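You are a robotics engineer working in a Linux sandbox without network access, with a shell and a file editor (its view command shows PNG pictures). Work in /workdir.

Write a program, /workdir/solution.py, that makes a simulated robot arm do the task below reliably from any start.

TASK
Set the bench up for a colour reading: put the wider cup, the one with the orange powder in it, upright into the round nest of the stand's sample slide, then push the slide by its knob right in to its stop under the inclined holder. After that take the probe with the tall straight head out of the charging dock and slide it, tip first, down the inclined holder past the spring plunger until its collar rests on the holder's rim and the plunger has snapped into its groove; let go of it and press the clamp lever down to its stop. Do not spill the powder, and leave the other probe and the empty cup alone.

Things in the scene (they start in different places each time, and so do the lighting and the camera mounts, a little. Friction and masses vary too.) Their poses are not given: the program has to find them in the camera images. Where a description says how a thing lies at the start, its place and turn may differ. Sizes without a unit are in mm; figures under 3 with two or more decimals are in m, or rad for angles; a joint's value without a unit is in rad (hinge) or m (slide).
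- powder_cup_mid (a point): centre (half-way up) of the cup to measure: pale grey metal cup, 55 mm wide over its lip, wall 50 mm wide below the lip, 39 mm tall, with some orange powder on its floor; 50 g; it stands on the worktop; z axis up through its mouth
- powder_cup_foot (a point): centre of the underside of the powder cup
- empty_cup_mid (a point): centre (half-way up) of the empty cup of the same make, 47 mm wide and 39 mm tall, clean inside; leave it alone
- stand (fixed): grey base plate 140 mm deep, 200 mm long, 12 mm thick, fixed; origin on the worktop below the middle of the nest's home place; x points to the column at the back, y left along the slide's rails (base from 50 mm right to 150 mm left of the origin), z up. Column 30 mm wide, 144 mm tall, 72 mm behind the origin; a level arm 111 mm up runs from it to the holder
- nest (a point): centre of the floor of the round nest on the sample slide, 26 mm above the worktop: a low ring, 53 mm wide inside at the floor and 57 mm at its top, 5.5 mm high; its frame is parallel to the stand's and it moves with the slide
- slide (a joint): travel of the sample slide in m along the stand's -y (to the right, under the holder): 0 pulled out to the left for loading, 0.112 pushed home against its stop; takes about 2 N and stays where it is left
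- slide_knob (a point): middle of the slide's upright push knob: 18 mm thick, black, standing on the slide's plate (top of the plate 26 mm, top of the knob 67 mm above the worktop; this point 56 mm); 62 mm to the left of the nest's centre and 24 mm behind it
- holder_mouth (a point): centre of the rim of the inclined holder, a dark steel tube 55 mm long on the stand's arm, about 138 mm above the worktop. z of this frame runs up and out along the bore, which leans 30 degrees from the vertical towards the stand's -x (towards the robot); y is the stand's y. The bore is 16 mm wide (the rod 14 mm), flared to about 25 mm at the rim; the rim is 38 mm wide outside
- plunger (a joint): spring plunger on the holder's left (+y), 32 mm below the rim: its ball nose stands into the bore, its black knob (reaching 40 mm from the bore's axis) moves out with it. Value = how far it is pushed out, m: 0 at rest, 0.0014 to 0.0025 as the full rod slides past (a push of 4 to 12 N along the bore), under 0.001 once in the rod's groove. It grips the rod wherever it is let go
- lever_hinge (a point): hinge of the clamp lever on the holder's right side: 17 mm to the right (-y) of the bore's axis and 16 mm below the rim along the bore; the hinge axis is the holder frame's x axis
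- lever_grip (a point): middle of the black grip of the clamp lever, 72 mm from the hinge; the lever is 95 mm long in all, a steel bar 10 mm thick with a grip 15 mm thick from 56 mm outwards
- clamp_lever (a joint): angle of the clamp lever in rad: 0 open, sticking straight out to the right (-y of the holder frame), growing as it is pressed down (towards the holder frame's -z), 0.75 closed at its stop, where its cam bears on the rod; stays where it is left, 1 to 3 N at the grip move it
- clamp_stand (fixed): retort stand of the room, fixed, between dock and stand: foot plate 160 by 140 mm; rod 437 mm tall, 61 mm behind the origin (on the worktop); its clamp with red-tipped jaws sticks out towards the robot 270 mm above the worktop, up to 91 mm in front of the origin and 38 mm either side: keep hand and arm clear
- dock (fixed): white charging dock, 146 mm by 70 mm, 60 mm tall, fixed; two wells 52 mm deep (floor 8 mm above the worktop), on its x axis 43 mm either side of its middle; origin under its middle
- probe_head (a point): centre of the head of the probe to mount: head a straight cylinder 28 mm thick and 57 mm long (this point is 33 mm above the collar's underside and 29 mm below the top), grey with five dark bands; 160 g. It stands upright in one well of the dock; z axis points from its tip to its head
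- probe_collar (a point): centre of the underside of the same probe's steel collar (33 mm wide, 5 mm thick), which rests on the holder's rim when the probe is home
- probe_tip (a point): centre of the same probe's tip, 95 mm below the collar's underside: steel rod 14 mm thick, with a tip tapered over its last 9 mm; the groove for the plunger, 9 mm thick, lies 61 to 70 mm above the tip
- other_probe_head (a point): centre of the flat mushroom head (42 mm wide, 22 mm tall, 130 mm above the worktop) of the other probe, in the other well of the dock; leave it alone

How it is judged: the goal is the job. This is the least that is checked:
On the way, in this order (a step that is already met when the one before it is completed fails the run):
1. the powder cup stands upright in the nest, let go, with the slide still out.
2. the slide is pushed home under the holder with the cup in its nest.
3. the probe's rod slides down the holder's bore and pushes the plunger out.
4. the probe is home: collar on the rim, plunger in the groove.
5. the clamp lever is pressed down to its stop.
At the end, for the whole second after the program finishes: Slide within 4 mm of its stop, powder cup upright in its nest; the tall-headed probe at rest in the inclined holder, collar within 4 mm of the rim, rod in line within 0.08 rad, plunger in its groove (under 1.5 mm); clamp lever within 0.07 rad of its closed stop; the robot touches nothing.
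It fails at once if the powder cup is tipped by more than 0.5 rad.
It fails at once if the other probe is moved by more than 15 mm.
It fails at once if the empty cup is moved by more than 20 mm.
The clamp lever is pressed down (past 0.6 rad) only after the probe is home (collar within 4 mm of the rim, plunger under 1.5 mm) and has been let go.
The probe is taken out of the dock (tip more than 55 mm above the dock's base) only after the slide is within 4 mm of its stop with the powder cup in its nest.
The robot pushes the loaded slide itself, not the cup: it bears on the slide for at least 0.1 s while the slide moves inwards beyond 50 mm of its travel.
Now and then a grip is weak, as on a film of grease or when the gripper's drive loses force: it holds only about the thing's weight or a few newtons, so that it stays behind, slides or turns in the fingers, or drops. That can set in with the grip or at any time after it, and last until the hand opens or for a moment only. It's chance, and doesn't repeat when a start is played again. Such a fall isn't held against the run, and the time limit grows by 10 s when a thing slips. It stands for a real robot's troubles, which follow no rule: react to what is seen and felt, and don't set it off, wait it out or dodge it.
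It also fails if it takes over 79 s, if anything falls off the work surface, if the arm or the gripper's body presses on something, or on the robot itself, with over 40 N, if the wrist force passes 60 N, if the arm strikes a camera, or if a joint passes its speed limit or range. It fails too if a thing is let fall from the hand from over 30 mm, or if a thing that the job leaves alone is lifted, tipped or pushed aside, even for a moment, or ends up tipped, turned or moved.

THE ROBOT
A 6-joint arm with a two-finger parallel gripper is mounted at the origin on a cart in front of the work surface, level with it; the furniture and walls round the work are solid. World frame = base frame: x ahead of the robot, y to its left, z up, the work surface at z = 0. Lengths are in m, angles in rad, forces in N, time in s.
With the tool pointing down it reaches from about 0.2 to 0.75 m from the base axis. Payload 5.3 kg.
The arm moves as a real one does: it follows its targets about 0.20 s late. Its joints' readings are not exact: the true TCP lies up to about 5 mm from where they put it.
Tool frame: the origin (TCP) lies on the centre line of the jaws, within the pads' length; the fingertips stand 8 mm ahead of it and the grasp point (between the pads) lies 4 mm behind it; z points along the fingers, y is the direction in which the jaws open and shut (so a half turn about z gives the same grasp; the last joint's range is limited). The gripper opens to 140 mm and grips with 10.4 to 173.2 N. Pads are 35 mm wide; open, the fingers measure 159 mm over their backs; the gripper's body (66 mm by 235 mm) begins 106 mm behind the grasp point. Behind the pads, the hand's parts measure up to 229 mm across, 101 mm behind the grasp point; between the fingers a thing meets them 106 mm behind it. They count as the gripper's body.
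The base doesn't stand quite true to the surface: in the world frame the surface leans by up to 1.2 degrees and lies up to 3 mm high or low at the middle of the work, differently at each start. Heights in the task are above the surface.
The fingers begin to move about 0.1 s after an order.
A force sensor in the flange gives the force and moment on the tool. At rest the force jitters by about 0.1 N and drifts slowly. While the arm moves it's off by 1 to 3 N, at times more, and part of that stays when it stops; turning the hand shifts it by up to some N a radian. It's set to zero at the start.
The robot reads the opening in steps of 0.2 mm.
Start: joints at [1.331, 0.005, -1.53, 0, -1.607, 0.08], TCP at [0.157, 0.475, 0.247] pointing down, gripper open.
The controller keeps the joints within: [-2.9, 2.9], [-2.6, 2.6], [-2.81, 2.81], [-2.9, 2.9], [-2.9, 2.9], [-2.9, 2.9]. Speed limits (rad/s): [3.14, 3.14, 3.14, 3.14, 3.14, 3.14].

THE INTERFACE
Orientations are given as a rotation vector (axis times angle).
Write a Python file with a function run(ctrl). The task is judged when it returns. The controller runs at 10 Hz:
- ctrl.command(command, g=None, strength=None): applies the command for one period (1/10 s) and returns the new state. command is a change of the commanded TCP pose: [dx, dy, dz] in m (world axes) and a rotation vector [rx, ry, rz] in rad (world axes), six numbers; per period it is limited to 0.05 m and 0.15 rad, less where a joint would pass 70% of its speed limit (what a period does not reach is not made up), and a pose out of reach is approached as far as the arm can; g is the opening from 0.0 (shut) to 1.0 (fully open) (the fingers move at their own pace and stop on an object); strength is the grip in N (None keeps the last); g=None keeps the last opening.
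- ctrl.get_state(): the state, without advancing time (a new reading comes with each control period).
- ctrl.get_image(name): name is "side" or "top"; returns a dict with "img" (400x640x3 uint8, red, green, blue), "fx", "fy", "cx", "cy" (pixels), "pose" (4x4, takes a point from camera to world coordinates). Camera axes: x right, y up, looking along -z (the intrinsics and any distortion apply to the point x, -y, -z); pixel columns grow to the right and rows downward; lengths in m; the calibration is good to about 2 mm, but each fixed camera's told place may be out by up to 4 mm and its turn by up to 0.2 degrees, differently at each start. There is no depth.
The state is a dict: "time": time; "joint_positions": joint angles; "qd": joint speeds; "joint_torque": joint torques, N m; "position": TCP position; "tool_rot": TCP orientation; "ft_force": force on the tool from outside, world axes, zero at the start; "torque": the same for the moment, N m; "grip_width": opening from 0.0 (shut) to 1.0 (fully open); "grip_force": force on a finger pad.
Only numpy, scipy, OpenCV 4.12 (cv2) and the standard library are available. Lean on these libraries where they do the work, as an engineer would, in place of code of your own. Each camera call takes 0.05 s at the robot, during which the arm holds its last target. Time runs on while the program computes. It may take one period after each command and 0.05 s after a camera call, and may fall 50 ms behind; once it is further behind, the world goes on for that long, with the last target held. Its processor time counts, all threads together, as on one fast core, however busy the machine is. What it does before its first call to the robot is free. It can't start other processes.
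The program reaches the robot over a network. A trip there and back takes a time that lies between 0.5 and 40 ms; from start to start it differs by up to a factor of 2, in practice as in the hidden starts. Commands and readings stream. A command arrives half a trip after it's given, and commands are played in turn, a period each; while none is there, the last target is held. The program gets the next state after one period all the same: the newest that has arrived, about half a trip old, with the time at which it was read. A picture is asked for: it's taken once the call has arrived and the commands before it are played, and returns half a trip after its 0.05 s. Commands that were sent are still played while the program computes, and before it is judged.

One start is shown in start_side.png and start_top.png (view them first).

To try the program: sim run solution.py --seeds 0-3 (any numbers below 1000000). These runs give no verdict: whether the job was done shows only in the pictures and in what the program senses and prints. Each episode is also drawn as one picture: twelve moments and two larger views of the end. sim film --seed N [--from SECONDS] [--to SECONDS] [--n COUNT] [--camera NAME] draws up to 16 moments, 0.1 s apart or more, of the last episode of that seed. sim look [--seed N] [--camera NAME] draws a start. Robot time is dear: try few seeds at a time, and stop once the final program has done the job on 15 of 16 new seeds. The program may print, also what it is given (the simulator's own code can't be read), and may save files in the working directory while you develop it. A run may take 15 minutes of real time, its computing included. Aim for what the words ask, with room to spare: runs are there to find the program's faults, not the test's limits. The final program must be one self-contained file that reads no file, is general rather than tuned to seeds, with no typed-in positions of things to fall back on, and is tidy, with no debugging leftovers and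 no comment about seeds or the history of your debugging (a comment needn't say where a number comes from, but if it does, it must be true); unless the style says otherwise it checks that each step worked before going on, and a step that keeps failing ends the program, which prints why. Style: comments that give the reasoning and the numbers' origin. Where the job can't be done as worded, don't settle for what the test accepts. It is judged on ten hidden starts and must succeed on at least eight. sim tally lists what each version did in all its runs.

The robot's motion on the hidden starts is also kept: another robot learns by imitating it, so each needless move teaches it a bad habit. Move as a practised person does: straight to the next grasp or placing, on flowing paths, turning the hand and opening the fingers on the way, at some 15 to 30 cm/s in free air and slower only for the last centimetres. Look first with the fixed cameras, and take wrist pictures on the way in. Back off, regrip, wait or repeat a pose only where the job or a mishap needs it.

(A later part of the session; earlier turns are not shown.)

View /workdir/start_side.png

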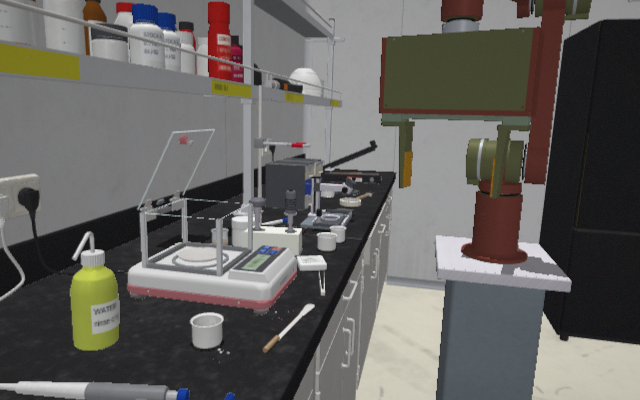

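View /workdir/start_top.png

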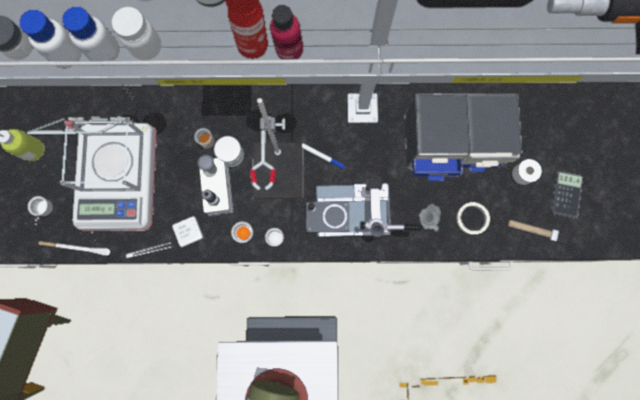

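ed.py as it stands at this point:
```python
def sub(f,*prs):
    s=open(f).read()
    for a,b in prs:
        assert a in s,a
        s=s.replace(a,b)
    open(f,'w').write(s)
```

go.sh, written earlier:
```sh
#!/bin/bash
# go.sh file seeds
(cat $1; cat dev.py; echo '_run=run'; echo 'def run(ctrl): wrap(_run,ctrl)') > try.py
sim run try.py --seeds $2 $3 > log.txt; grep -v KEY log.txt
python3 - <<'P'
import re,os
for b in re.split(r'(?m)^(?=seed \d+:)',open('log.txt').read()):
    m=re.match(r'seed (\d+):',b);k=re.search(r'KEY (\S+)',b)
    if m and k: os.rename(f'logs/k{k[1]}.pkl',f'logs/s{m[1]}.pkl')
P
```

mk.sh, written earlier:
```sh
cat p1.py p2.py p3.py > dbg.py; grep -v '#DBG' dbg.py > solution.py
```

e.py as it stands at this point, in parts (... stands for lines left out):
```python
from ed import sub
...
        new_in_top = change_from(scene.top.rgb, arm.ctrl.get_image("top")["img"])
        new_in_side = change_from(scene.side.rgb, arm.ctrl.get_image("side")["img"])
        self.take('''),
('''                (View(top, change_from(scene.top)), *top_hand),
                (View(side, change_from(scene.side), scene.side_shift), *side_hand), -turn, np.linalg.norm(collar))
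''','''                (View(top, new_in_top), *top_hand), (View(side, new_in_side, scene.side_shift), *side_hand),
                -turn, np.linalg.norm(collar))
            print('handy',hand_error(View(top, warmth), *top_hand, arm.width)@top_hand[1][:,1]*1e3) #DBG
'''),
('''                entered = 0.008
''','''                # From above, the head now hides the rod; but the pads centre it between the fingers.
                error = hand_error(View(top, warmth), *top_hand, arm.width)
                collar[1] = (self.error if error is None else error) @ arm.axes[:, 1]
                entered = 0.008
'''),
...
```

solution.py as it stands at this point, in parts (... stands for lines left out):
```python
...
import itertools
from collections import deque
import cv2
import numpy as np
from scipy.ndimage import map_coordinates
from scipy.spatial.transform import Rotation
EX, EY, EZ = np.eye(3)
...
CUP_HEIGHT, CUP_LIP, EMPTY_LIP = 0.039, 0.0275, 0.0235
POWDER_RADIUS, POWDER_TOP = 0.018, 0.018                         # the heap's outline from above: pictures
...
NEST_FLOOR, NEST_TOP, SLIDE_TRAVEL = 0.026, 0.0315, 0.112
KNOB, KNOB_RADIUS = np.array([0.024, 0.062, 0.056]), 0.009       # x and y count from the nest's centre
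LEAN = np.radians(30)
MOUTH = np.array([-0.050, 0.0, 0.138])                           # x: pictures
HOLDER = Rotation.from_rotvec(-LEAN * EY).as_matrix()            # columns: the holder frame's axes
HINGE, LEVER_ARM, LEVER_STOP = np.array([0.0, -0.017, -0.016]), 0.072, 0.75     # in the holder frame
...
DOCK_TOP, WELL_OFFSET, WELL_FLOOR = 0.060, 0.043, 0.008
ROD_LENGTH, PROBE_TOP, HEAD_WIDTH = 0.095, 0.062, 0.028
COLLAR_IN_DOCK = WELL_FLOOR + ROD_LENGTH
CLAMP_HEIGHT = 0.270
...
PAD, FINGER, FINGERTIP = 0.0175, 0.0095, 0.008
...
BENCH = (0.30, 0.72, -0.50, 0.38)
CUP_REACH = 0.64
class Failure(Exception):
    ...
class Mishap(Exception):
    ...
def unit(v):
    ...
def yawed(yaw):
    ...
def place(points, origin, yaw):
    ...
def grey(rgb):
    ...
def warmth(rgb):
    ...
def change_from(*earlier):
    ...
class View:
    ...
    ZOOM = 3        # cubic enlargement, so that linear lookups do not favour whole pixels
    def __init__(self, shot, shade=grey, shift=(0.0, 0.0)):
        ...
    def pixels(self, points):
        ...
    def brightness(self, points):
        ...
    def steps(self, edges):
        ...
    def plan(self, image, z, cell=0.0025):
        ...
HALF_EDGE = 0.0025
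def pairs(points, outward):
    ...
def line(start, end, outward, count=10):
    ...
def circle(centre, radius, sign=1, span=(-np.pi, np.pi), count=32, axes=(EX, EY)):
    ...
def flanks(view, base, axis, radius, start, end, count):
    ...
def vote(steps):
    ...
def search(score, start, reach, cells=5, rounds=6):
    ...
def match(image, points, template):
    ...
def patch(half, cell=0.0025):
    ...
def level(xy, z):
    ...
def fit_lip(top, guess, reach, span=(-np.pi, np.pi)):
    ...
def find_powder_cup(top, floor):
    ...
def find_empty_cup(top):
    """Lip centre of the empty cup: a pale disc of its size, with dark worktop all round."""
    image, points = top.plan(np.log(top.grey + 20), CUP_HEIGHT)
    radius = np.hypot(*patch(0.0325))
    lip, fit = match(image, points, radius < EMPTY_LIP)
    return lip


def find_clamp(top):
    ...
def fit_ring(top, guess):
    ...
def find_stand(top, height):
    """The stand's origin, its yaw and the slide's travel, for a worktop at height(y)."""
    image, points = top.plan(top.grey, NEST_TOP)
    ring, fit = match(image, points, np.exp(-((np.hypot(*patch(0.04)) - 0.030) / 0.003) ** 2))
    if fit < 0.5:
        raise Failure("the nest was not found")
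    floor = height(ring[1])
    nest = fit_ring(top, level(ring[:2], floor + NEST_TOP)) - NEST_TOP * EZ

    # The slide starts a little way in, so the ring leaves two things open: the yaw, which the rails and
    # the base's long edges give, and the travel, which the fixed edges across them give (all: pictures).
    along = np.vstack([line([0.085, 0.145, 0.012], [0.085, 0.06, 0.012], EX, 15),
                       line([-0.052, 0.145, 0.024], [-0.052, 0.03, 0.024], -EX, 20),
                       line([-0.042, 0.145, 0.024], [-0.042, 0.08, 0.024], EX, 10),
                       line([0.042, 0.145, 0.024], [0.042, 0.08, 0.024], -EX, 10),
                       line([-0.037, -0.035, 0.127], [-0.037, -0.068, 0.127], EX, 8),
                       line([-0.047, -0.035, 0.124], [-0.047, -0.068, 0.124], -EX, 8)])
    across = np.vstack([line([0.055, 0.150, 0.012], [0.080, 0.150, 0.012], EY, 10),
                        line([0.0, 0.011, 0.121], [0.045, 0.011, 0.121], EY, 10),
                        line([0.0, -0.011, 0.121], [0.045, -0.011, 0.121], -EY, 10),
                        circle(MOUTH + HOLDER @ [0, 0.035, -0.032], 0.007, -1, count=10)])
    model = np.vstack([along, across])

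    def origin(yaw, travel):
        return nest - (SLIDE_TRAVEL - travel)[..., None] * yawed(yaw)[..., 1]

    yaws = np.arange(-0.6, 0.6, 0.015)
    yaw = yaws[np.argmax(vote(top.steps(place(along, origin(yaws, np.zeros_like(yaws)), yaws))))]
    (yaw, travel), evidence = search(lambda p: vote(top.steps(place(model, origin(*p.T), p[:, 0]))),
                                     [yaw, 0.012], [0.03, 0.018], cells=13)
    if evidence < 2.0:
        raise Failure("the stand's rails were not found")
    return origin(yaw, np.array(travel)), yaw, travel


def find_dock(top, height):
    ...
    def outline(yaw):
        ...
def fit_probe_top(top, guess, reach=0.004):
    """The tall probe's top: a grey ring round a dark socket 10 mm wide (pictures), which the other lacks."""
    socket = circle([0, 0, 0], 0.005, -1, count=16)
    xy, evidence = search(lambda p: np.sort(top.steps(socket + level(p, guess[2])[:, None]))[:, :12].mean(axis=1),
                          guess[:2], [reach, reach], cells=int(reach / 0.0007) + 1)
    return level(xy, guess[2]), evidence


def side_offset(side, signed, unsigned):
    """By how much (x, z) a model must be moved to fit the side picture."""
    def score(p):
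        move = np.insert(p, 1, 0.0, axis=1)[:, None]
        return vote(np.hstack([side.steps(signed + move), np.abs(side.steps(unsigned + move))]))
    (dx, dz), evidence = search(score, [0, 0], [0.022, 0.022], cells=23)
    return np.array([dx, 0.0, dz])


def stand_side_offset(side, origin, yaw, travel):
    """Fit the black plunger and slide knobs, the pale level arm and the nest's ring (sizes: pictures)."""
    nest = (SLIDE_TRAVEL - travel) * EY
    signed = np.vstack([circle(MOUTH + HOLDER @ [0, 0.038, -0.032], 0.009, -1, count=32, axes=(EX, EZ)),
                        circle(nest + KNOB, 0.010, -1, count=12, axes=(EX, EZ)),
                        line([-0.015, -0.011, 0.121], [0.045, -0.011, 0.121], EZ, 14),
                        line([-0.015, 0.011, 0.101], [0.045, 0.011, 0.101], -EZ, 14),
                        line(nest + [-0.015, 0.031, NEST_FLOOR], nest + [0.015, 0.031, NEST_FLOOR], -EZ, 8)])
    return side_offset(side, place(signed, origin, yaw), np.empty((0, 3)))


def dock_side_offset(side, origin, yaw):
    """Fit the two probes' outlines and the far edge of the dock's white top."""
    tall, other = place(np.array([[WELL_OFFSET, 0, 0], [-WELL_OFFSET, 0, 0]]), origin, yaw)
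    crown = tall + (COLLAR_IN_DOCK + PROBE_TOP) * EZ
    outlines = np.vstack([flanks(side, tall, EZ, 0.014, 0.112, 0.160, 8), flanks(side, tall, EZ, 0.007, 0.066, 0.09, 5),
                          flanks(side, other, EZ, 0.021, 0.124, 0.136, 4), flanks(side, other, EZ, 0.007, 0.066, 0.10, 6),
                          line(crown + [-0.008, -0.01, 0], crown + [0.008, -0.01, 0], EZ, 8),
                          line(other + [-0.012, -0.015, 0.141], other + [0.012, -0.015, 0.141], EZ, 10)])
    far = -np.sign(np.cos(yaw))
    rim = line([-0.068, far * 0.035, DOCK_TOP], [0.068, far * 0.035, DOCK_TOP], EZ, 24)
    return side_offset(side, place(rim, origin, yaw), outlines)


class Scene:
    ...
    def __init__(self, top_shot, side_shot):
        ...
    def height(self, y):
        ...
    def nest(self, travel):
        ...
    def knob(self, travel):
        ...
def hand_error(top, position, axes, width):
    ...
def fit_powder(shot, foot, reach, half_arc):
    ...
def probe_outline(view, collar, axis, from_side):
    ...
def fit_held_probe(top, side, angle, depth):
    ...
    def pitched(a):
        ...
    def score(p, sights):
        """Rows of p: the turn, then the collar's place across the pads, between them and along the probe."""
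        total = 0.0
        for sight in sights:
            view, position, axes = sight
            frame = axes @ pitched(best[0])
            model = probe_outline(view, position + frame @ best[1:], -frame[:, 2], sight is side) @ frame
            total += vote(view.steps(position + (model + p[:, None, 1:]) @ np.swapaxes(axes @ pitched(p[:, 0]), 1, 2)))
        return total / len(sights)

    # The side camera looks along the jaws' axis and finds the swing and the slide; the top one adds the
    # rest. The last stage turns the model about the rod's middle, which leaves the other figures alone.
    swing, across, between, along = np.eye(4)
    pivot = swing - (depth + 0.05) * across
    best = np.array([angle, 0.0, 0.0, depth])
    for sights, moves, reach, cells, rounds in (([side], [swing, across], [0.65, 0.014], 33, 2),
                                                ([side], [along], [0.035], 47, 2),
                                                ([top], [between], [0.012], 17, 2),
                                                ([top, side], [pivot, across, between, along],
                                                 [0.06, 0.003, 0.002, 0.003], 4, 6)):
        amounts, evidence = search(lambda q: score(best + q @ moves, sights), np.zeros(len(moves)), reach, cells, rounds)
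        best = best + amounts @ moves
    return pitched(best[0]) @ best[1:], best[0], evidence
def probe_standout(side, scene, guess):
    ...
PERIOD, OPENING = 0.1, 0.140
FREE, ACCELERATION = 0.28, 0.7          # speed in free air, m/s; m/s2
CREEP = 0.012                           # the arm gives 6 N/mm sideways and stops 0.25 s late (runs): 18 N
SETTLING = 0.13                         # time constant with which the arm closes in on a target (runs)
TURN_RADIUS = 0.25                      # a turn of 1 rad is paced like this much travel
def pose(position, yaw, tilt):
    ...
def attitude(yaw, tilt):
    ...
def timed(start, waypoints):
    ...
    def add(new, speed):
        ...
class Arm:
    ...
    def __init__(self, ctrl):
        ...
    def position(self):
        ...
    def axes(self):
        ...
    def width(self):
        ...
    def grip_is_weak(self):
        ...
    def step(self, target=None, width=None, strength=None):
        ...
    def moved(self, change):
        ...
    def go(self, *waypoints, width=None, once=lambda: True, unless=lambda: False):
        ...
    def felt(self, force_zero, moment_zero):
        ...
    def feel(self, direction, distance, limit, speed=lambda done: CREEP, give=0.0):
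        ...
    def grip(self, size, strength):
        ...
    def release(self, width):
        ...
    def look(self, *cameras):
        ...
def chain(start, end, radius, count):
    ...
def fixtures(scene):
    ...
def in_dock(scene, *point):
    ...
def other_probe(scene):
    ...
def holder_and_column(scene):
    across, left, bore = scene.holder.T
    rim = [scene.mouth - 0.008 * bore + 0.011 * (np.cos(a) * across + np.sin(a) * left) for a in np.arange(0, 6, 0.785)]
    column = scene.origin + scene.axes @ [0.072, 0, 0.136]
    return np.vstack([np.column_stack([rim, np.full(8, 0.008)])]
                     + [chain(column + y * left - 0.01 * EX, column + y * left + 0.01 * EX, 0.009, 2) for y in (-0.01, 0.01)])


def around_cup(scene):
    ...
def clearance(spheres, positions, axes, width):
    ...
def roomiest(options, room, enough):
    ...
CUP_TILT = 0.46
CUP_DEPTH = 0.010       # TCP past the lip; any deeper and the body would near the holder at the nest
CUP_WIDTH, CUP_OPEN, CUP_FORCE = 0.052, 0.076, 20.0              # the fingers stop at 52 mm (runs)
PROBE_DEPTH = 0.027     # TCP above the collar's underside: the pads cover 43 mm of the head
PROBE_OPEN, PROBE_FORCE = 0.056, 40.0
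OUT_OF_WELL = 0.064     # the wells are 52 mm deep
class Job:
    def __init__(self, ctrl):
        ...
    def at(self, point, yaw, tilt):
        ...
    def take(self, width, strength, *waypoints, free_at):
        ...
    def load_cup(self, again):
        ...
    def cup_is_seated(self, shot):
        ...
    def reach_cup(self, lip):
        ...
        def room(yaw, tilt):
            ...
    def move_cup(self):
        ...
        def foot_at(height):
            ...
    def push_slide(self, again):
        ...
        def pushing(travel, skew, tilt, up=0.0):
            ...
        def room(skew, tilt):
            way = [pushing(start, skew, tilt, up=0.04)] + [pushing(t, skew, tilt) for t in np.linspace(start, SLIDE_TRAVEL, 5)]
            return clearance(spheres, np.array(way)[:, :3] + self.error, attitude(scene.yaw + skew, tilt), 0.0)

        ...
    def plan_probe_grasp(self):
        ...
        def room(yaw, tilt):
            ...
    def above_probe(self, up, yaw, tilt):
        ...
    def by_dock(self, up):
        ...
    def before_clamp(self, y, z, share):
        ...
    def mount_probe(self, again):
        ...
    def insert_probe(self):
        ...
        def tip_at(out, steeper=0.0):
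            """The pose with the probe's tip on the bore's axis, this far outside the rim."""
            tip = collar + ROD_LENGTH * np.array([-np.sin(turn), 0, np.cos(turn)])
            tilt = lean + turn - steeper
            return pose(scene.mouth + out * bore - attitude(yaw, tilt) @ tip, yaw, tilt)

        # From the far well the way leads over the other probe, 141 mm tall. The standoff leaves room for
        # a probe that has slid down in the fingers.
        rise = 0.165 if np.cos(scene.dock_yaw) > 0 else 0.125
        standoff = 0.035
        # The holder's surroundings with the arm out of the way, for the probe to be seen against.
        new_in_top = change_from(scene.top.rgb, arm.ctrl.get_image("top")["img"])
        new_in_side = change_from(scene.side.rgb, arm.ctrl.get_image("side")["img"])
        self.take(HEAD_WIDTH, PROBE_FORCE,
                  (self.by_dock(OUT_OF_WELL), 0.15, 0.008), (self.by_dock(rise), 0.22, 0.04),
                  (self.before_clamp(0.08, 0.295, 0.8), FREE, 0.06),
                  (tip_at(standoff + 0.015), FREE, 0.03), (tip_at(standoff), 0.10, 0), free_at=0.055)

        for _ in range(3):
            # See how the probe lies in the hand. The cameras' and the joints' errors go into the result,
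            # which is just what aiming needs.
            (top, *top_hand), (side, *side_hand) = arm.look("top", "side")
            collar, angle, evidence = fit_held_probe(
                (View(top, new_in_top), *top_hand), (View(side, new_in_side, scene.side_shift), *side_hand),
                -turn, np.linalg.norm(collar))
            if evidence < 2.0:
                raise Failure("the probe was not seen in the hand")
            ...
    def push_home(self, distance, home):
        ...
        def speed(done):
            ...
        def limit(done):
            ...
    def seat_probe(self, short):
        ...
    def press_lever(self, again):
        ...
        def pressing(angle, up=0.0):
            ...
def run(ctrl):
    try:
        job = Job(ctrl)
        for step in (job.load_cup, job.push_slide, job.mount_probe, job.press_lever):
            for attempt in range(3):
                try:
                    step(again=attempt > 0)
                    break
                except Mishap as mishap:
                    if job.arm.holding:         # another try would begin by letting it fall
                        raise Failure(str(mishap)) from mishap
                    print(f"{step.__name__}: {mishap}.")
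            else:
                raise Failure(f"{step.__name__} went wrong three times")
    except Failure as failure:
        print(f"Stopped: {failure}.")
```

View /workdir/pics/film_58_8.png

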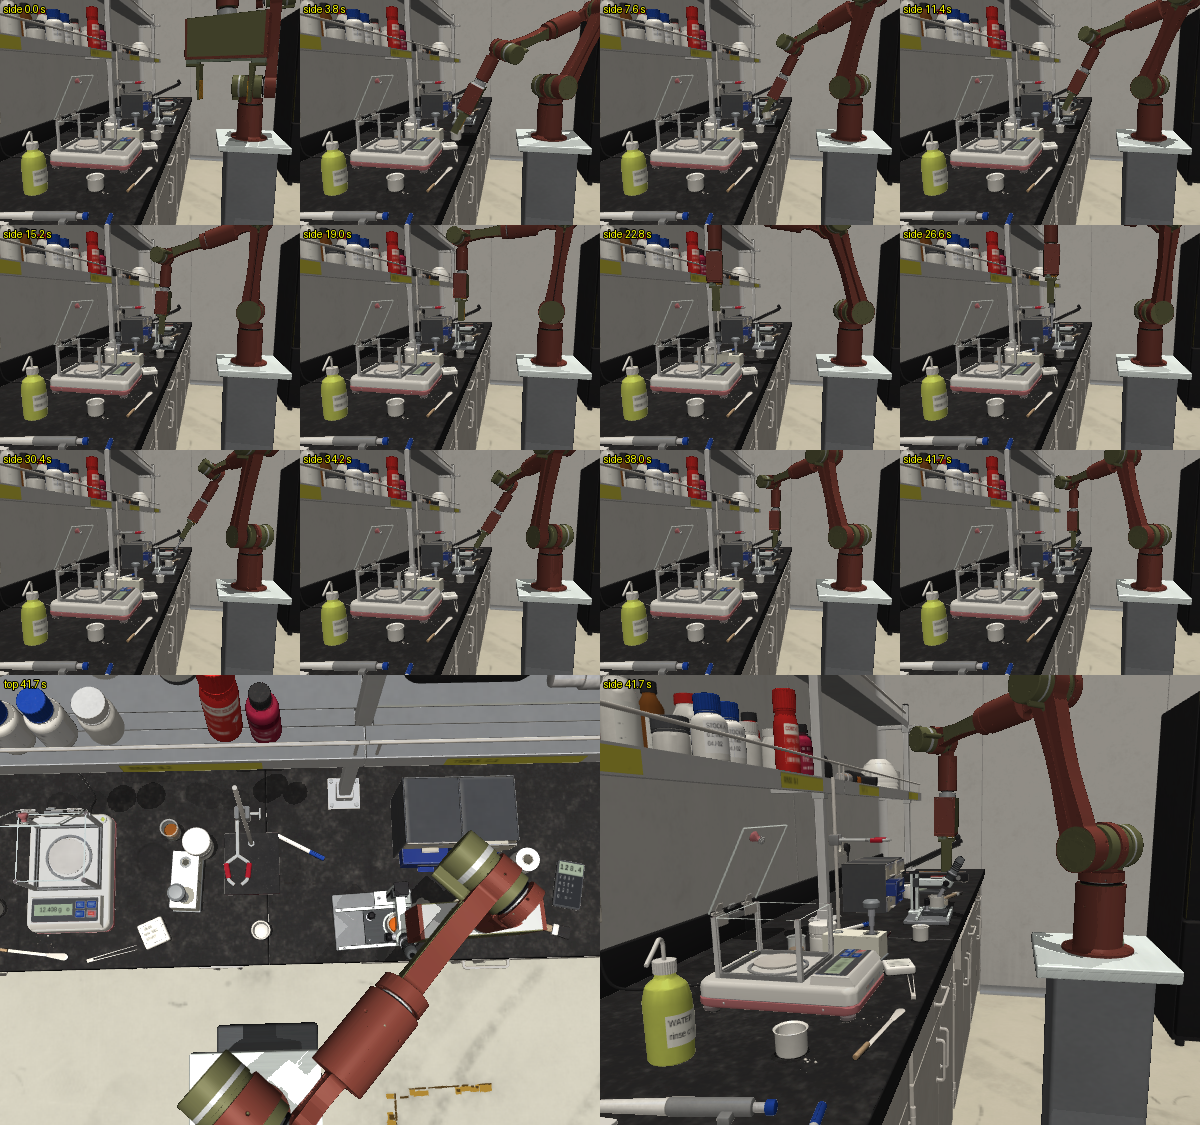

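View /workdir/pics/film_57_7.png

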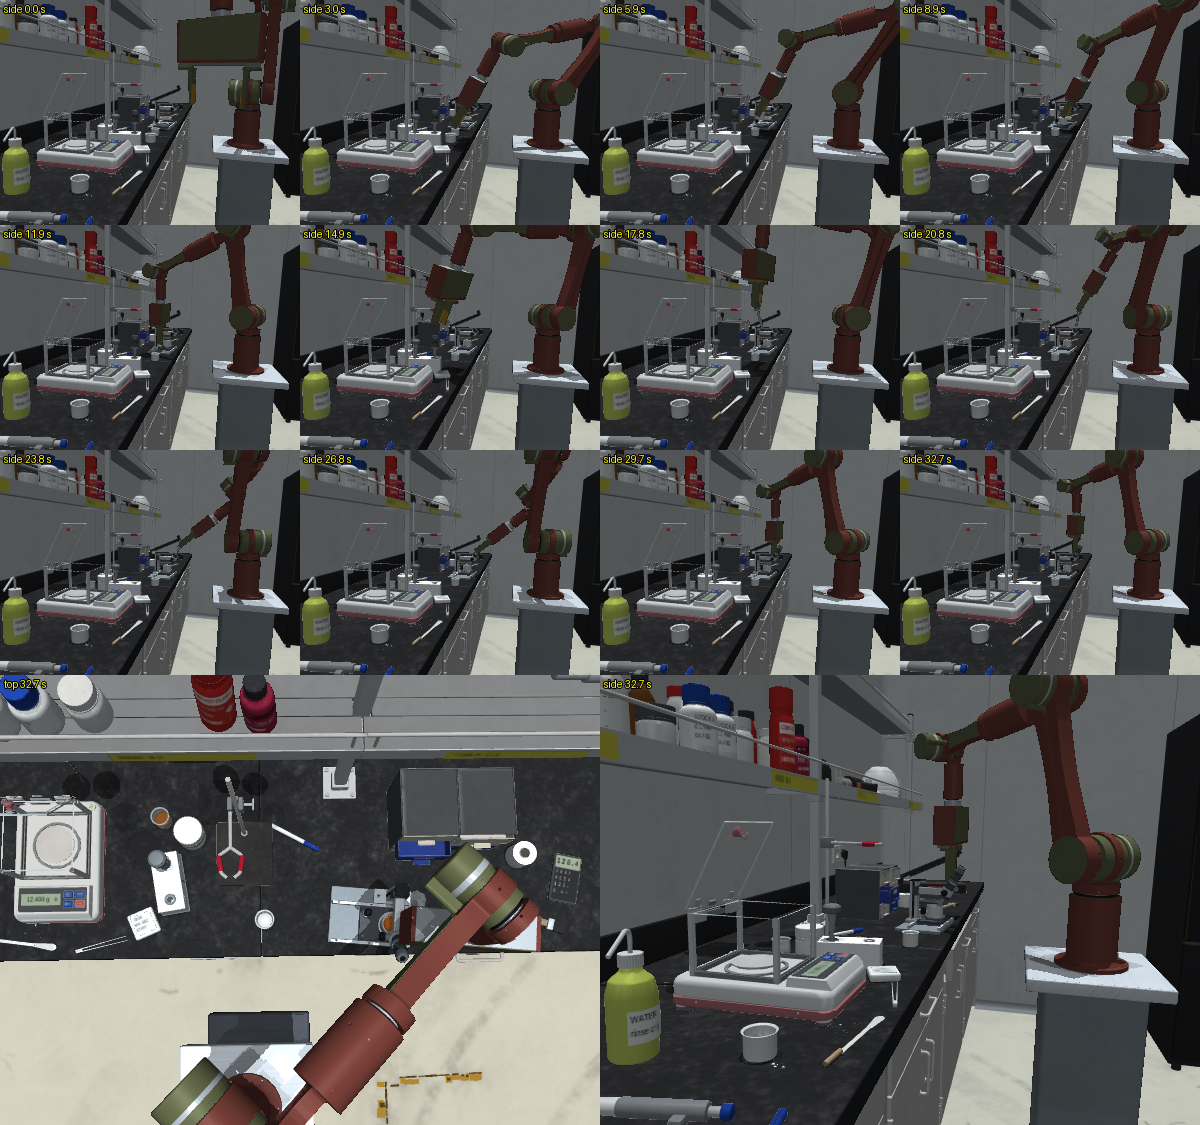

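```bash
cd /workdir; cat > e.py <<'E'
from ed import sub
sub('p1.py',('''    lip, fit = match(image, points, radius < EMPTY_LIP)
    return lip
''','''    return match(image, points, radius < EMPTY_LIP)[0]
'''),
('''def side_offset(side, signed, unsigned):
    """By how much (x, z) a model must be moved to fit the side picture."""
''','''def side_offset(side, signed, unsigned=np.empty((0, 3))):
    """By how much (x, z) a model must be moved to fit the side picture. Unsigned edges are those of grey
    things, which may be darker or brighter than what lies behind them."""
'''),
('(dx, dz), evidence = search','(dx, dz), _ = search'),
(', yaw), np.empty((0, 3)))',', yaw))'))
sub('p3.py',('''            print('handy',hand_error(View(top, warmth), *top_hand, arm.width)@top_hand[1][:,1]*1e3) #DBG
''',''),
('''            if evidence < 2.0:
                raise Failure("the probe was not seen in the hand")
''','''            if evidence < 2.0:          # a probe gives 4 and more (runs)
                raise Failure("the probe was not seen in the hand")
'''))
E
python3 e.py; sh mk.sh; python3 -m pyflakes solution.py 2>&1 | head; awk 'length>120{print FILENAME": "FNR": "length}' p1.py p2.py p3.py; wc -l solution.py; grep -n "DBG\|seed" solution.py
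python3 - <<'E'
import ast,re
s=open('solution.py').read();t=ast.parse(s)
names=set()
for n in ast.walk(t):
    if isinstance(n,ast.Name) and isinstance(n.ctx,ast.Store): names.add(n.id)
    if isinstance(n,ast.FunctionDef): names.add(n.name)
print([n for n in names if len(re.findall(r'\b'+n+r'\b',s))<2])
for f in ast.walk(t):
    if isinstance(f,ast.FunctionDef):
        st={n.id for n in ast.walk(f) if isinstance(n,ast.Name) and isinstance(n.ctx,ast.Store)}|{a.arg for a in f.args.args}
        ld={n.id for n in ast.walk(f) if isinstance(n,ast.Name) and isinstance(n.ctx,ast.Load)}
        if st-ld-{'_','self'}: print(f.name,st-ld)
E
cat dev.py go.sh
```

```text
p1.py: 321: 122
p1.py: 441: 121
p2.py: 216: 126
p3.py: 147: 127
1064 solution.py
['run']
import pickle,numpy as np,sys,traceback
class Log:
    def __init__(s,c): s.c=c;s.n=0;s.f=None;s.cmd=np.array(c.get_state()['position'])
    def get_state(s): return s.c.get_state()
    def put(s,x): pickle.dump(x,s.f);s.f.flush()
    def command(s,c,g=None,strength=None):
        st=s.c.command(c,g,strength);s.cmd=s.cmd+c[:3];s.n+=1
        f=sys._getframe(2);n=[]
        while f is not None and len(n)<2: n.append(f.f_code.co_name);f=f.f_back
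        s.put(('L',(s.cmd,st,g,'<'.join(n))));return st
    def get_image(s,n):
        i=s.c.get_image(n)
        if s.f is None:
            key='%.5f'%i['pose'][0,3];print('KEY',key);s.f=open(f'/workdir/logs/k{key}.pkl','wb')
        s.put(('I',(s.n,n,i)));return i
def wrap(fn,ctrl):
    l=Log(ctrl)
    try: fn(l)
    except Exception: print(traceback.format_exc())
    l.get_image('top');l.get_image('side')
    if SHOW:
        for i in range(8): ctrl.command(np.array([0,0,.015,0,0,0]))
        for i in range(8): ctrl.command(np.array([-.012,0,0,0,-.07,0]))
        for i in range(3): ctrl.command(np.zeros(6))
        l.get_image('top')
SHOW=False
#!/bin/bash
# go.sh file seeds
(cat $1; cat dev.py; echo '_run=run'; echo 'def run(ctrl): wrap(_run,ctrl)') > try.py
sim run try.py --seeds $2 $3 > log.txt; grep -v KEY log.txt
python3 - <<'P'
import re,os
for b in re.split(r'(?m)^(?=seed \d+:)',open('log.txt').read()):
    m=re.match(r'seed (\d+):',b);k=re.search(r'KEY (\S+)',b)
    if m and k:
        import pickle
        D={'L':[],'I':[]};f=open(f'logs/k{k[1]}.pkl','rb')
        try:
            while 1: a,x=pickle.load(f);D[a].append(x)
        except Exception: pass
        pickle.dump((D['L'],D['I']),open(f'logs/s{m[1]}.pkl','wb'));os.remove(f.name)
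P
```

```bash
cd /workdir; cat > e.py <<'E'
from ed import sub
sub('p1.py',('''    outlines = np.vstack([flanks(side, tall, EZ, 0.014, 0.112, 0.160, 8), flanks(side, tall, EZ, 0.007, 0.066, 0.09, 5),
                          flanks(side, other, EZ, 0.021, 0.124, 0.136, 4), flanks(side, other, EZ, 0.007, 0.066, 0.10, 6),
''','''    outlines = np.vstack([flanks(side, tall, EZ, 0.014, 0.112, 0.160, 8),
                          flanks(side, tall, EZ, 0.007, 0.066, 0.090, 5),
                          flanks(side, other, EZ, 0.021, 0.124, 0.136, 4),
                          flanks(side, other, EZ, 0.007, 0.066, 0.100, 6),
'''),
('''        amounts, evidence = search(lambda q: score(best + q @ moves, sights), np.zeros(len(moves)), reach, cells, rounds)
''','''        amounts, evidence = search(lambda q: score(best + q @ moves, sights),
                                   np.zeros(len(moves)), reach, cells, rounds)
'''))
sub('p2.py',('''                     + [chain(column + y * left - 0.01 * EX, column + y * left + 0.01 * EX, 0.009, 2) for y in (-0.01, 0.01)])
''','''                     + [chain(column + y * left - 0.01 * EX, column + y * left + 0.01 * EX, 0.009, 2)
                        for y in (-0.01, 0.01)])
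'''),
('''    across, left, bore = scene.holder.T
    rim =''','''    across, left, bore = scene.holder.T
    rim ='''))
sub('p3.py',('''            way = [pushing(start, skew, tilt, up=0.04)] + [pushing(t, skew, tilt) for t in np.linspace(start, SLIDE_TRAVEL, 5)]
''','''            way = [pushing(start, skew, tilt, up=0.04)]
            way += [pushing(travel, skew, tilt) for travel in np.linspace(start, SLIDE_TRAVEL, 5)]
'''),
('''        print(f"Stopped: {failure}.")
''','''        print(f"Stopped: {failure}.")
    else:
        print("The bench is set up for the reading.")
'''))
E
python3 e.py; sh mk.sh; awk 'length>120{print FILENAME": "FNR": "length}' solution.py; cp solution.py final_v1.py; sim run solution.py --seeds 100-103
```

```text
seed 100: ran (32.22 s, 0.12 s of it while the program computed)
  peaks (forces smoothed over 0.04 s; joint_speed as a share of its limit): {'wrist_N': 27.19, 'joint_speed': 0.31}
  printed:
    The grip is weak; gripping afresh.
    The bench is set up for the reading.
seed 101: ran (31.97 s, 0.15 s of it while the program computed)
  peaks (forces smoothed over 0.04 s; joint_speed as a share of its limit): {'wrist_N': 23.97, 'joint_speed': 0.33}
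  printed:
    The grip is weak; gripping afresh.
    The bench is set up for the reading.
seed 102: ran (30.79 s, 0.15 s of it while the program computed)
  peaks (forces smoothed over 0.04 s; joint_speed as a share of its limit): {'wrist_N': 23.62, 'joint_speed': 0.41}
  printed:
    The bench is set up for the reading.
seed 103: ran (30.81 s, 0.16 s of it while the program computed)
  peaks (forces smoothed over 0.04 s; joint_speed as a share of its limit): {'wrist_N': 28.77, 'joint_speed': 0.56}
  printed:
    The grip is weak; gripping afresh.
    The bench is set up for the reading.
seed 100 drawn, picture: /workdir/pics/film_62_100.png
seed 101 drawn, picture: /workdir/pics/film_62_101.png
seed 102 drawn, picture: /workdir/pics/film_62_102.png
seed 103 drawn, picture: /workdir/pics/film_62_103.png
4 run
```

```bash
cd /workdir; ./go.sh dbg.py 100-101; cat weak.py; python3 weak.py 100 101
```

View /workdir/pics/film_62_103.png

```text
seed 100: ran (31.15 s, 0.1 s of it while the program computed)
  peaks (forces smoothed over 0.04 s; joint_speed as a share of its limit): {'wrist_N': 28.03, 'joint_speed': 0.31}
  printed:
    room [0.2 0. ] 0.0177
    room [0.   0.46] 0.0362
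    hand [-1.4 -3.2] 6.4
    hand [-1.3 -5.8] 6.5
    powder [-0.8  0.1] 11.3
    landed True [ 0.0015 -0.0003 -0.0013]
    powder [ 1.4 -0.8] 11.0
    room [0.5 0.3] 0.015
    slide True 0.3
    probe -0.02 [ 4.   4.  26.2] 5.1
    insert [0.9 1.1 2. ]
    standout 0.2 6.2
    lever True -1.2
    The bench is set up for the reading.
seed 101: ran (31.07 s, 0.11 s of it while the program computed)
  peaks (forces smoothed over 0.04 s; joint_speed as a share of its limit): {'wrist_N': 24.43, 'joint_speed': 0.33}
  printed:
    room [0.4 0. ] 0.0182
    room [0.   0.46] 0.0259
    hand [0.4 1.5] 7.2
    hand [-0.1 -0.8] 7.0
    powder [-0.6 -0.7] 11.8
    landed True [ 0.0013 -0.0003  0.0023]
    powder [1.6 0.4] 11.5
    room [0.5 0. ] 0.0173
    slide True 0.3
    probe 0.02 [ 1.2 -0.1 27.3] 4.9
    insert [ 0.7 -1.6  0.9]
    standout -0.4 5.8
    lever True -0.3
    The bench is set up for the reading.
seed 100 drawn, picture: /workdir/pics/film_64_100.png
seed 101 drawn, picture: /workdir/pics/film_64_101.png
2 run
import pickle,sys,numpy as np
for sd in sys.argv[1:]:
    L,I=pickle.load(open(f'logs/s{sd}.pkl','rb'))
    w=[(round(s['time'],1),round(s['grip_force'])) for c,s,g,n in L if g is None and ('take' in n or 'push_home' in n or 'insert' in n or 'move_cup' in n) and 'release' not in n and ((.14<s['grip_width']<.21 and s['grip_force']<35) or (.3<s['grip_width']<.385 and s['grip_force']<17))]
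    if w: print(sd,'weak force',w[0],w[len(w)//2],w[-1])
```

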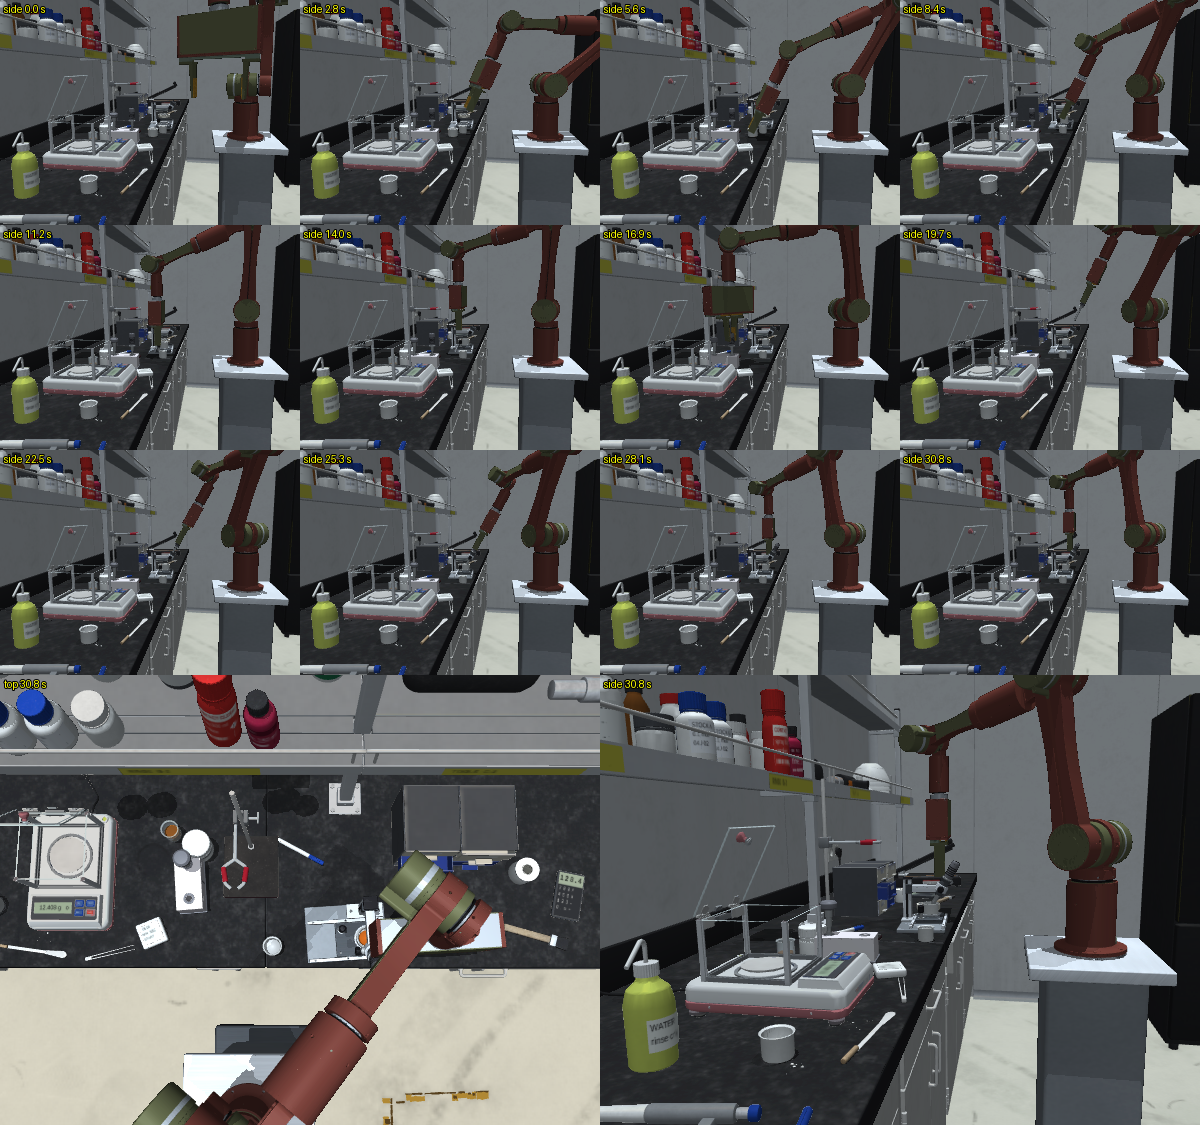

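```bash
cd /workdir; python3 - <<'E'
import pickle
for sd in [9,10,11,12,13,14,15,16,17,18,19,20,21,100,101]:
    L,I=pickle.load(open(f'logs/s{sd}.pkl','rb'))
    print(sd,[[round(L[k][1]['grip_force'],1) for k in range(i-2,i+3)] for i in range(len(L)-3) if L[i][3].startswith('grip') and not L[i+1][3].startswith('grip')])
E
sim run solution.py --seeds 104-107
```

```text
9 [[0.0, 20.0, 20.0, 4.6, 1.6], [0.0, 20.0, 20.0, 20.0, 20.0], [0.0, 39.8, 39.8, 39.8, 39.8]]
10 [[0.0, 20.0, 20.0, 20.0, 20.0], [0.0, 39.9, 39.9, 39.9, 39.9]]
11 [[0.0, 20.0, 20.0, 20.0, 20.0], [0.0, 39.9, 39.9, 39.9, 39.9]]
12 [[0.0, 20.0, 20.0, 20.0, 20.0], [0.0, 39.6, 39.7, 40.0, 40.0]]
13 [[0.0, 20.0, 20.0, 8.8, 8.3], [0.0, 20.0, 20.0, 20.0, 20.0], [0.0, 39.9, 39.9, 39.9, 39.9]]
14 [[0.0, 20.0, 20.0, 20.0, 20.0], [0.0, 40.0, 40.0, 40.0, 40.0]]
15 [[0.0, 20.0, 20.0, 20.0, 20.0], [0.0, 39.9, 39.8, 39.9, 39.9], [0.0, 40.0, 40.0, 40.0, 40.0]]
16 [[0.0, 20.0, 20.0, 20.0, 20.0], [0.0, 39.7, 39.7, 39.7, 39.7]]
17 [[0.0, 20.0, 20.0, 20.0, 20.0], [0.0, 40.0, 40.0, 40.0, 40.0]]
18 [[0.0, 20.0, 20.0, 20.0, 20.0], [0.0, 39.7, 39.6, 39.6, 39.6]]
19 [[0.0, 20.0, 20.0, 20.0, 20.0], [0.0, 40.0, 40.0, 40.0, 40.0]]
20 [[0.0, 20.0, 20.0, 20.0, 20.0], [0.0, 39.8, 39.8, 39.8, 39.8]]
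21 [[0.0, 20.0, 20.0, 20.0, 20.0], [0.0, 39.5, 39.4, 39.4, 39.4]]
100 [[0.0, 20.0, 20.0, 20.0, 20.0], [0.0, 39.8, 39.8, 39.8, 39.8]]
101 [[0.0, 20.0, 20.0, 20.0, 20.0], [0.0, 40.0, 40.0, 40.0, 40.0]]
seed 104: ran (31.29 s, 0.17 s of it while the program computed)
  peaks (forces smoothed over 0.04 s; joint_speed as a share of its limit): {'wrist_N': 26.98, 'joint_speed': 0.32}
  printed:
    The bench is set up for the reading.
seed 105: ran (29.55 s, 0.18 s of it while the program computed)
  peaks (forces smoothed over 0.04 s; joint_speed as a share of its limit): {'wrist_N': 22.98, 'joint_speed': 0.4}
  printed:
    The bench is set up for the reading.
seed 106: ran (32.22 s, 0.2 s of it while the program computed)
  peaks (forces smoothed over 0.04 s; joint_speed as a share of its limit): {'wrist_N': 27.2, 'joint_speed': 0.67}
  printed:
    The bench is set up for the reading.
seed 107: ran (30.9 s, 0.36 s of it while the program computed)
  peaks (forces smoothed over 0.04 s; joint_speed as a share of its limit): {'wrist_N': 21.74, 'joint_speed': 0.39}
  printed:
    The bench is set up for the reading.
seed 104 drawn, picture: /workdir/pics/film_68_104.png
seed 105 drawn, picture: /workdir/pics/film_68_105.png
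seed 106 drawn, picture: /workdir/pics/film_68_106.png
seed 107 drawn, picture: /workdir/pics/film_68_107.png
4 run
```

```bash
cd /workdir; ./go.sh dbg.py 106; python3 - <<'E'
import pickle,numpy as np
L,I=pickle.load(open('logs/s106.pkl','rb'))
for c,s,g,n in L:
    if np.abs(s['qd']).max()>1.3: print(round(s['time'],1),n,np.round(s['joint_positions'],2),np.round(np.array(s['qd'])/3.14,2),s['position'].round(3))
for i in range(len(L)-1):
    if L[i][3].startswith('grip') or i==len(L)-1: print(((L[i][0]-L[i][1]['position'])*1e3).round(1))
E
cat kinsim.py
```

```text
seed 106: ran (32.35 s, 0.17 s of it while the program computed)
  peaks (forces smoothed over 0.04 s; joint_speed as a share of its limit): {'wrist_N': 29.28, 'joint_speed': 0.67}
  printed:
    room [-0.8  0.3] 0.0177
    room [0.   0.46] 0.0348
    hand [-2.9 -1.6] 6.5
    hand [-2.5 -3.6] 6.5
    powder [-1.6 -1. ] 10.6
    landed True [ 0.0018 -0.0005 -0.0007]
    powder [1.1 0.2] 11.4
    room [0.5 0.2] 0.0187
    slide True 1.8
    probe -0.315 [ 4.4  5.5 23.3] 5.2
    insert [-1.2 -1.5 -0.5]
    standout -0.8 5.0
    lever True 1.5
    The bench is set up for the reading.
seed 106 drawn, picture: /workdir/pics/film_69_106.png
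1 run
14.8 go<mount_probe [ 0.01 -0.28 -1.87 -0.05 -1.43  0.37] [ 0.23 -0.08 -0.05 -0.08  0.01  0.42] [ 0.438 -0.053  0.208]
14.9 go<mount_probe [ 0.09 -0.3  -1.88 -0.07 -1.43  0.5 ] [ 0.25 -0.06 -0.04 -0.09  0.01  0.44] [ 0.438 -0.032  0.212]
15.0 go<mount_probe [ 0.17 -0.31 -1.89 -0.1  -1.43  0.64] [ 0.26 -0.03 -0.02 -0.1   0.    0.45] [ 0.438 -0.01   0.216]
15.1 go<mount_probe [ 0.25 -0.32 -1.9  -0.14 -1.43  0.79] [ 0.26 -0.   -0.   -0.11  0.    0.45] [0.439 0.013 0.22 ]
15.2 go<mount_probe [ 0.33 -0.32 -1.9  -0.17 -1.43  0.93] [ 0.25  0.03  0.01 -0.11 -0.02  0.44] [0.441 0.035 0.224]
19.9 go<take [ 0.06 -0.69 -2.06 -0.2  -1.34  0.45] [-0.34 -0.14 -0.1   0.16  0.14 -0.45] [ 0.414 -0.097  0.295]
20.0 go<take [-0.06 -0.73 -2.09 -0.14 -1.29  0.29] [-0.4  -0.1  -0.07  0.23  0.13 -0.52] [ 0.41  -0.121  0.294]
20.1 go<take [-0.19 -0.75 -2.11 -0.06 -1.25  0.12] [-0.46 -0.06 -0.05  0.3   0.11 -0.58] [ 0.407 -0.145  0.292]
20.2 go<take [-0.34 -0.77 -2.12  0.04 -1.22 -0.07] [-0.5  -0.01 -0.02  0.36  0.08 -0.64] [ 0.403 -0.168  0.291]
20.3 go<take [-0.5  -0.76 -2.12  0.16 -1.21 -0.28] [-0.51  0.03 -0.    0.4   0.04 -0.67] [ 0.399 -0.191  0.291]
20.4 go<take [-0.66 -0.74 -2.12  0.29 -1.2  -0.49] [-0.5   0.1   0.01  0.41 -0.   -0.66] [ 0.396 -0.214  0.287]
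20.5 go<take [-0.81 -0.7  -2.11  0.41 -1.2  -0.69] [-0.47  0.16  0.05  0.38 -0.04 -0.63] [ 0.395 -0.24   0.286]
20.6 go<take [-0.95 -0.65 -2.09  0.53 -1.23 -0.88] [-0.41  0.2   0.07  0.33 -0.08 -0.57] [ 0.392 -0.264  0.286]
20.7 go<take [-1.07 -0.58 -2.06  0.62 -1.25 -1.04] [-0.33  0.21  0.09  0.27 -0.09 -0.47] [ 0.39  -0.288  0.287]
[ 1.5 -0.  -3.1]
[ 0.5 -0.1 -1.5]
[-0.  -0.2 -1.1]
[-0.4 -0.3 -1.1]
[-0.2 -0.2 -1.3]
[-0.3 -0.3 -1. ]
[-0.3 -0.3 -0.8]
[-0.3 -0.3 -0.8]
# Offline: lagging kinematic robot, perception replaced by truth; reports clearances and joint use.
import numpy as np,sys,copy,collections
import solution as S, arm as K
from solution import *
class Fake:
    def __init__(s):
        s.c=np.array([.157,.4744,.246]);s.Rc=Rotation.from_rotvec([2.5464,1.8391,0]);s.p=s.c.copy();s.R=s.Rc;s.w=.14;s.g=1;s.t=0;s.obj=0;s.L=[];s.prev=(s.c.copy(),s.Rc)
    def get_state(s): return dict(time=s.t,position=s.p.copy(),tool_rot=s.R.as_rotvec(),grip_width=s.w/.14,grip_force=50,ft_force=np.zeros(3),torque=np.zeros(3))
    def adv(s,a):
        s.p=s.p+a*(.3*s.c+.7*s.prev[0]-s.p);s.R=Rotation.from_rotvec(a*(s.prev[1]*s.R.inv()).as_rotvec())*s.R;s.prev=(s.c.copy(),s.Rc);s.t+=.1
    def command(s,c,g=None,strength=None):
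        assert np.linalg.norm(c[:3])<.05 and np.linalg.norm(c[3:])<.15
        s.c=s.c+c[:3];s.Rc=Rotation.from_rotvec(c[3:])*s.Rc;s.adv(.53)
        s.w=s.w+np.clip(max(s.g*.14,s.obj)-s.w,-.027,.027)
        if g is not None:s.g=g
        f=sys._getframe(1);names=[]
        while f: names.append(f.f_code.co_name);f=f.f_back
        ph=[n for n in names if n in('reach_cup','move_cup','push_slide','insert_probe','seat_probe','mount_probe','press_lever')][0]
        s.L.append((ph,s.p.copy(),s.R.as_matrix(),s.w,s.c.copy(),s.Rc.as_matrix(),bool(s.obj)));return s.get_state()
    def get_image(s,n): s.adv(.5);return None
class Sc(Scene):
    def __init__(s,*a): s.__dict__.update(cur)
class V:
    def __init__(s,*a,**k):pass
S.Scene=Sc;S.View=V;S.hand_error=lambda*a:np.zeros(3);S.fit_powder=lambda s,f,*a:f;S.find_powder_cup=lambda*a:cur['lip'];S.probe_standout=lambda*a:0
S.fit_held_probe=lambda t,s,a,d:(.027*np.array([np.sin(a),0,np.cos(a)]),a,6)
def feel(s,d,dist,*a,**k):
    D={.018:.006,.016:.007,.026:.011}.get(dist,dist-.02)
    for i in range(8): s.step(s.moved(d*D/8))
    for i in range(5): s.step()
    return True
Arm.feel=feel;g0=Arm.grip;r0=Arm.release
def grip(s,z,f): s.ctrl.obj=z;g0(s,z,f)
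def rel(s,w): s.ctrl.obj=0;r0(s,w)
Arm.grip=grip;Arm.release=rel
rng=np.random.default_rng(int(sys.argv[1]));U=rng.uniform;worst=collections.defaultdict(list);tilts=[]
def boxd(p,o,yaw,h): q=np.abs((p-o)[:2]@yawed(yaw)[:2,:2])-h;return np.linalg.norm(np.maximum(q,0))
for it in range(int(sys.argv[2])):
    while 1:
        yaw=U(-.17,.12);nest=np.array([U(.42,.54),U(-.30,-.17),0]);tr=U(0,.012);ax=yawed(yaw);org=nest-(.112-tr)*ax[:,1]
        dock=np.array([U(.495,.59),U(.14,.26),0]);dy=U(-.37,.37)
        lip=np.array([U(.395,.515),U(-.12,.17),.039]);em=np.array([U(.395,.5),U(-.1,.15),.039])
        if np.linalg.norm(lip-em)<.082 or min(boxd(lip,dock,dy,[.073,.035])-.05,boxd(em,dock,dy,[.073,.035])-.037,boxd(lip,nest,yaw,[.07,.078])-.05,boxd(em,nest,yaw,[.07,.078])-.05)<0: continue
        if boxd(np.array([.663,.129,0]),dock,dy,[.073,.035])<.035 or boxd(np.array([.435,.245,0]),dock,dy,[.073,.035])<.035: continue
        break
    cur=dict(slope=0,origin=org,yaw=yaw,travel=tr,dock=dock,dock_yaw=dy+np.pi*rng.integers(2),axes=ax,holder=ax@HOLDER,mouth=org+ax@MOUTH,clamp=np.array([.546,.011,.27]),empty=em,lip=lip,top=0,side=0,side_shift=0)
    f=Fake();S.run(f);sc=Sc();H=sc.holder;m=sc.mouth
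    full=around_cup(sc);W=lambda*p:org+ax@p
    groups={'clamp':full[:47],'shelf':full[47:115],'balance':full[115:159],'other':full[159:163],'stand':full[163:175],'dock':full[187:],'empty':full[181:184],
      'holder':np.vstack([chain(m-.02*H[:,2],m-.05*H[:,2],.02,5),chain(W(-.02,0,.111),W(.06,0,.111),.013,8),chain(m+H@[0,.02,-.032],m+H@[0,.035,-.032],.01,3)]),
      'cabinet':chain([.68,-.38,.13],[.68,-.62,.13],.04,10)}
    q=np.array([1.331,.005,-1.53,0,-1.607,.08]);info=f'{it} dock{dock[:2].round(3)} {cur["dock_yaw"]:.2f} cup{lip[:2].round(3)} nest{nest[:2].round(3)} {yaw:.2f}'
    loc={}
    def rec(k,v): loc[k]=min(loc.get(k,9),v)
    for i,(ph,p,R,w,c,Rc,held) in enumerate(f.L):
        G=dict(groups)
        if ph in('reach_cup','move_cup','push_slide'): G['probe']=full[175:181]
        if ph in('reach_cup','move_cup'): G['knob']=full[184:187]
        if ph=='push_slide': G['cupnest']=chain(nest+[0,0,.04],nest+[0,0,.045],.027,2) if (p-nest)@ax[:,1]>.075 or p[2]>.07 else full[60:61]
        if ph=='mount_probe' and p[2]>.18: G['probe']=full[175:181]
        if ph=='press_lever': G['probehome']=chain(m+.01*H[:,2],m+.052*H[:,2],.015,5)
        for k,s in G.items(): rec((ph,k),clearance(s,[p],R,w))
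        if held and ph=='insert_probe':
            if 'a' not in loc: A=R.T@EZ;loc['a']=9
            pts=p+np.outer(np.linspace(-.115,.03,12),R@A)
            if p[2]>.2 and p[1]>-.1:
                for k in('other','clamp','dock'): s=groups[k];rec(('rod',k),(np.linalg.norm(pts[:,None]-s[:,:3],axis=2)-s[:,3]).min()-.008)
        if held and ph=='move_cup':
            ft=p-.01*R[:,2]-.039*EZ
            for k,o,r,z in(('knob',sc.knob(tr),.009,.067),('empty',em,.0235,.039)): rec(('cup',k),max(np.linalg.norm((ft-o)[:2])-r-.026,ft[2]-z))
        if it<int(sys.argv[3]):
            q2,_=K.ik(c,Rc,q);rec(('joint','speed'),1-np.abs(q2-q).max()/.22);q=q2;rec(('joint','range'),(np.array([2.9,2.6,2.81,2.9,2.9,2.9])-abs(q)).min());rec(('joint','q5'),abs(q[4]))
    for k,v in loc.items():
        if k!='a':worst[k].append((v,info))
    z=[l for l in f.L if l[0]=='mount_probe']
    if not z: print(info,'empty',em.round(3),len(f.L));continue
    tilts.append(round(float(np.arccos(min(1,-z[-1][2][2,2]))),2))
print(collections.Counter(tilts))
for k,v in sorted(worst.items()):
    v.sort()
    if v[0][0]<.014 or k[0]=='joint': print(k,[round(x[0]*1e3) for x in v[:6]],v[0][1])
```

```bash
cd /workdir; cat arm.py | head -40; python3 - <<'E'
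s=open('kinsim.py').read()
s=s.replace("s.adv(.5);return None","s.adv(.5);return {'img':0}").replace("top=0,side=0","top=V(),side=V()").replace("class V:\n","class V:\n    rgb=0\n")
open('kinsim.py','w').write(s)
E
OMP_NUM_THREADS=1 python3 kinsim.py 5 80 80 | grep -v "bench is set" | grep "joint\|Counter\|Stop"
```

```text
import numpy as np,pickle
from scipy.spatial.transform import Rotation as Ro
from scipy.optimize import least_squares
L,_=pickle.load(open('/workdir/kin.pkl','rb'))
def Rs(q):
    R=np.eye(3);o=[R]
    for ax,qi,g in zip('zyyzyz',q,(1,1,-1,1,-1,1)):
        R=R@Ro.from_euler(ax,qi*g).as_matrix();o.append(R)
    return o
def row(q):
    r=Rs(q);return np.hstack([r[0][:,2:],r[1][:,:2],r[2][:,[0,2]],r[3][:,[0,1,2]],r[4][:,:2],r[5][:,[0,2]]])
A=np.vstack([row(s['joint_positions']) for c,s in L]);b=np.concatenate([s['position'] for c,s in L])
P,res,*_=np.linalg.lstsq(A,b,rcond=None)
def fk(q): return row(q)@P,Rs(q)[6]@np.diag([-1,-1,1])
def ik(p,R,q0):
    r=least_squares(lambda q:np.r_[fk(q)[0]-p,Ro.from_matrix(fk(q)[1]@R.T).as_rotvec()*.3],q0);return r.x,r.cost
def ori(yaw,t): return Ro.from_euler('ZYX',[yaw,-t,np.pi]).as_matrix()
if __name__=='__main__':
    np.set_printoptions(precision=3,suppress=True)
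    print(P,res)
    for p,y,t in [((.39,0,.03),0,.42),((.35,0,.1),0,.42),((.39,0,.03),0.6,.42),((.39,0,.03),-0.6,.42),((.39,0,.03),0,.52),((.39,-.1,.03),0,.42),((.42,-.17,.06),0,.42),((.64,.28,.14),0,0),((.64,.28,.3),0,0),((.3,-.28,.27),0,.52),((.3,-.41,.27),0.15,.52),((.36,-.28,.17),-.15,.52),((.4,-.5,.1),0,.2)]:
        print(p,y,t,*ik(np.array(p),ori(y,t),[0,0,-1.8,0,-1.3,0]))
Counter({0.0: 62, 0.15: 8, 0.3: 6, 0.45: 4})
('joint', 'q5') [627, 632, 639, 644, 645, 646] 2 dock[0.547 0.221] 2.91 cup[0.514 0.096] nest[ 0.479 -0.22 ] -0.01
('joint', 'range') [204, 207, 211, 219, 221, 235] 36 dock[0.582 0.231] 2.94 cup[0.397 0.036] nest[ 0.49  -0.189] -0.08
('joint', 'speed') [177, 244, 245, 317, 326, 331] 36 dock[0.582 0.231] 2.94 cup[0.397 0.036] nest[ 0.49  -0.189] -0.08
```

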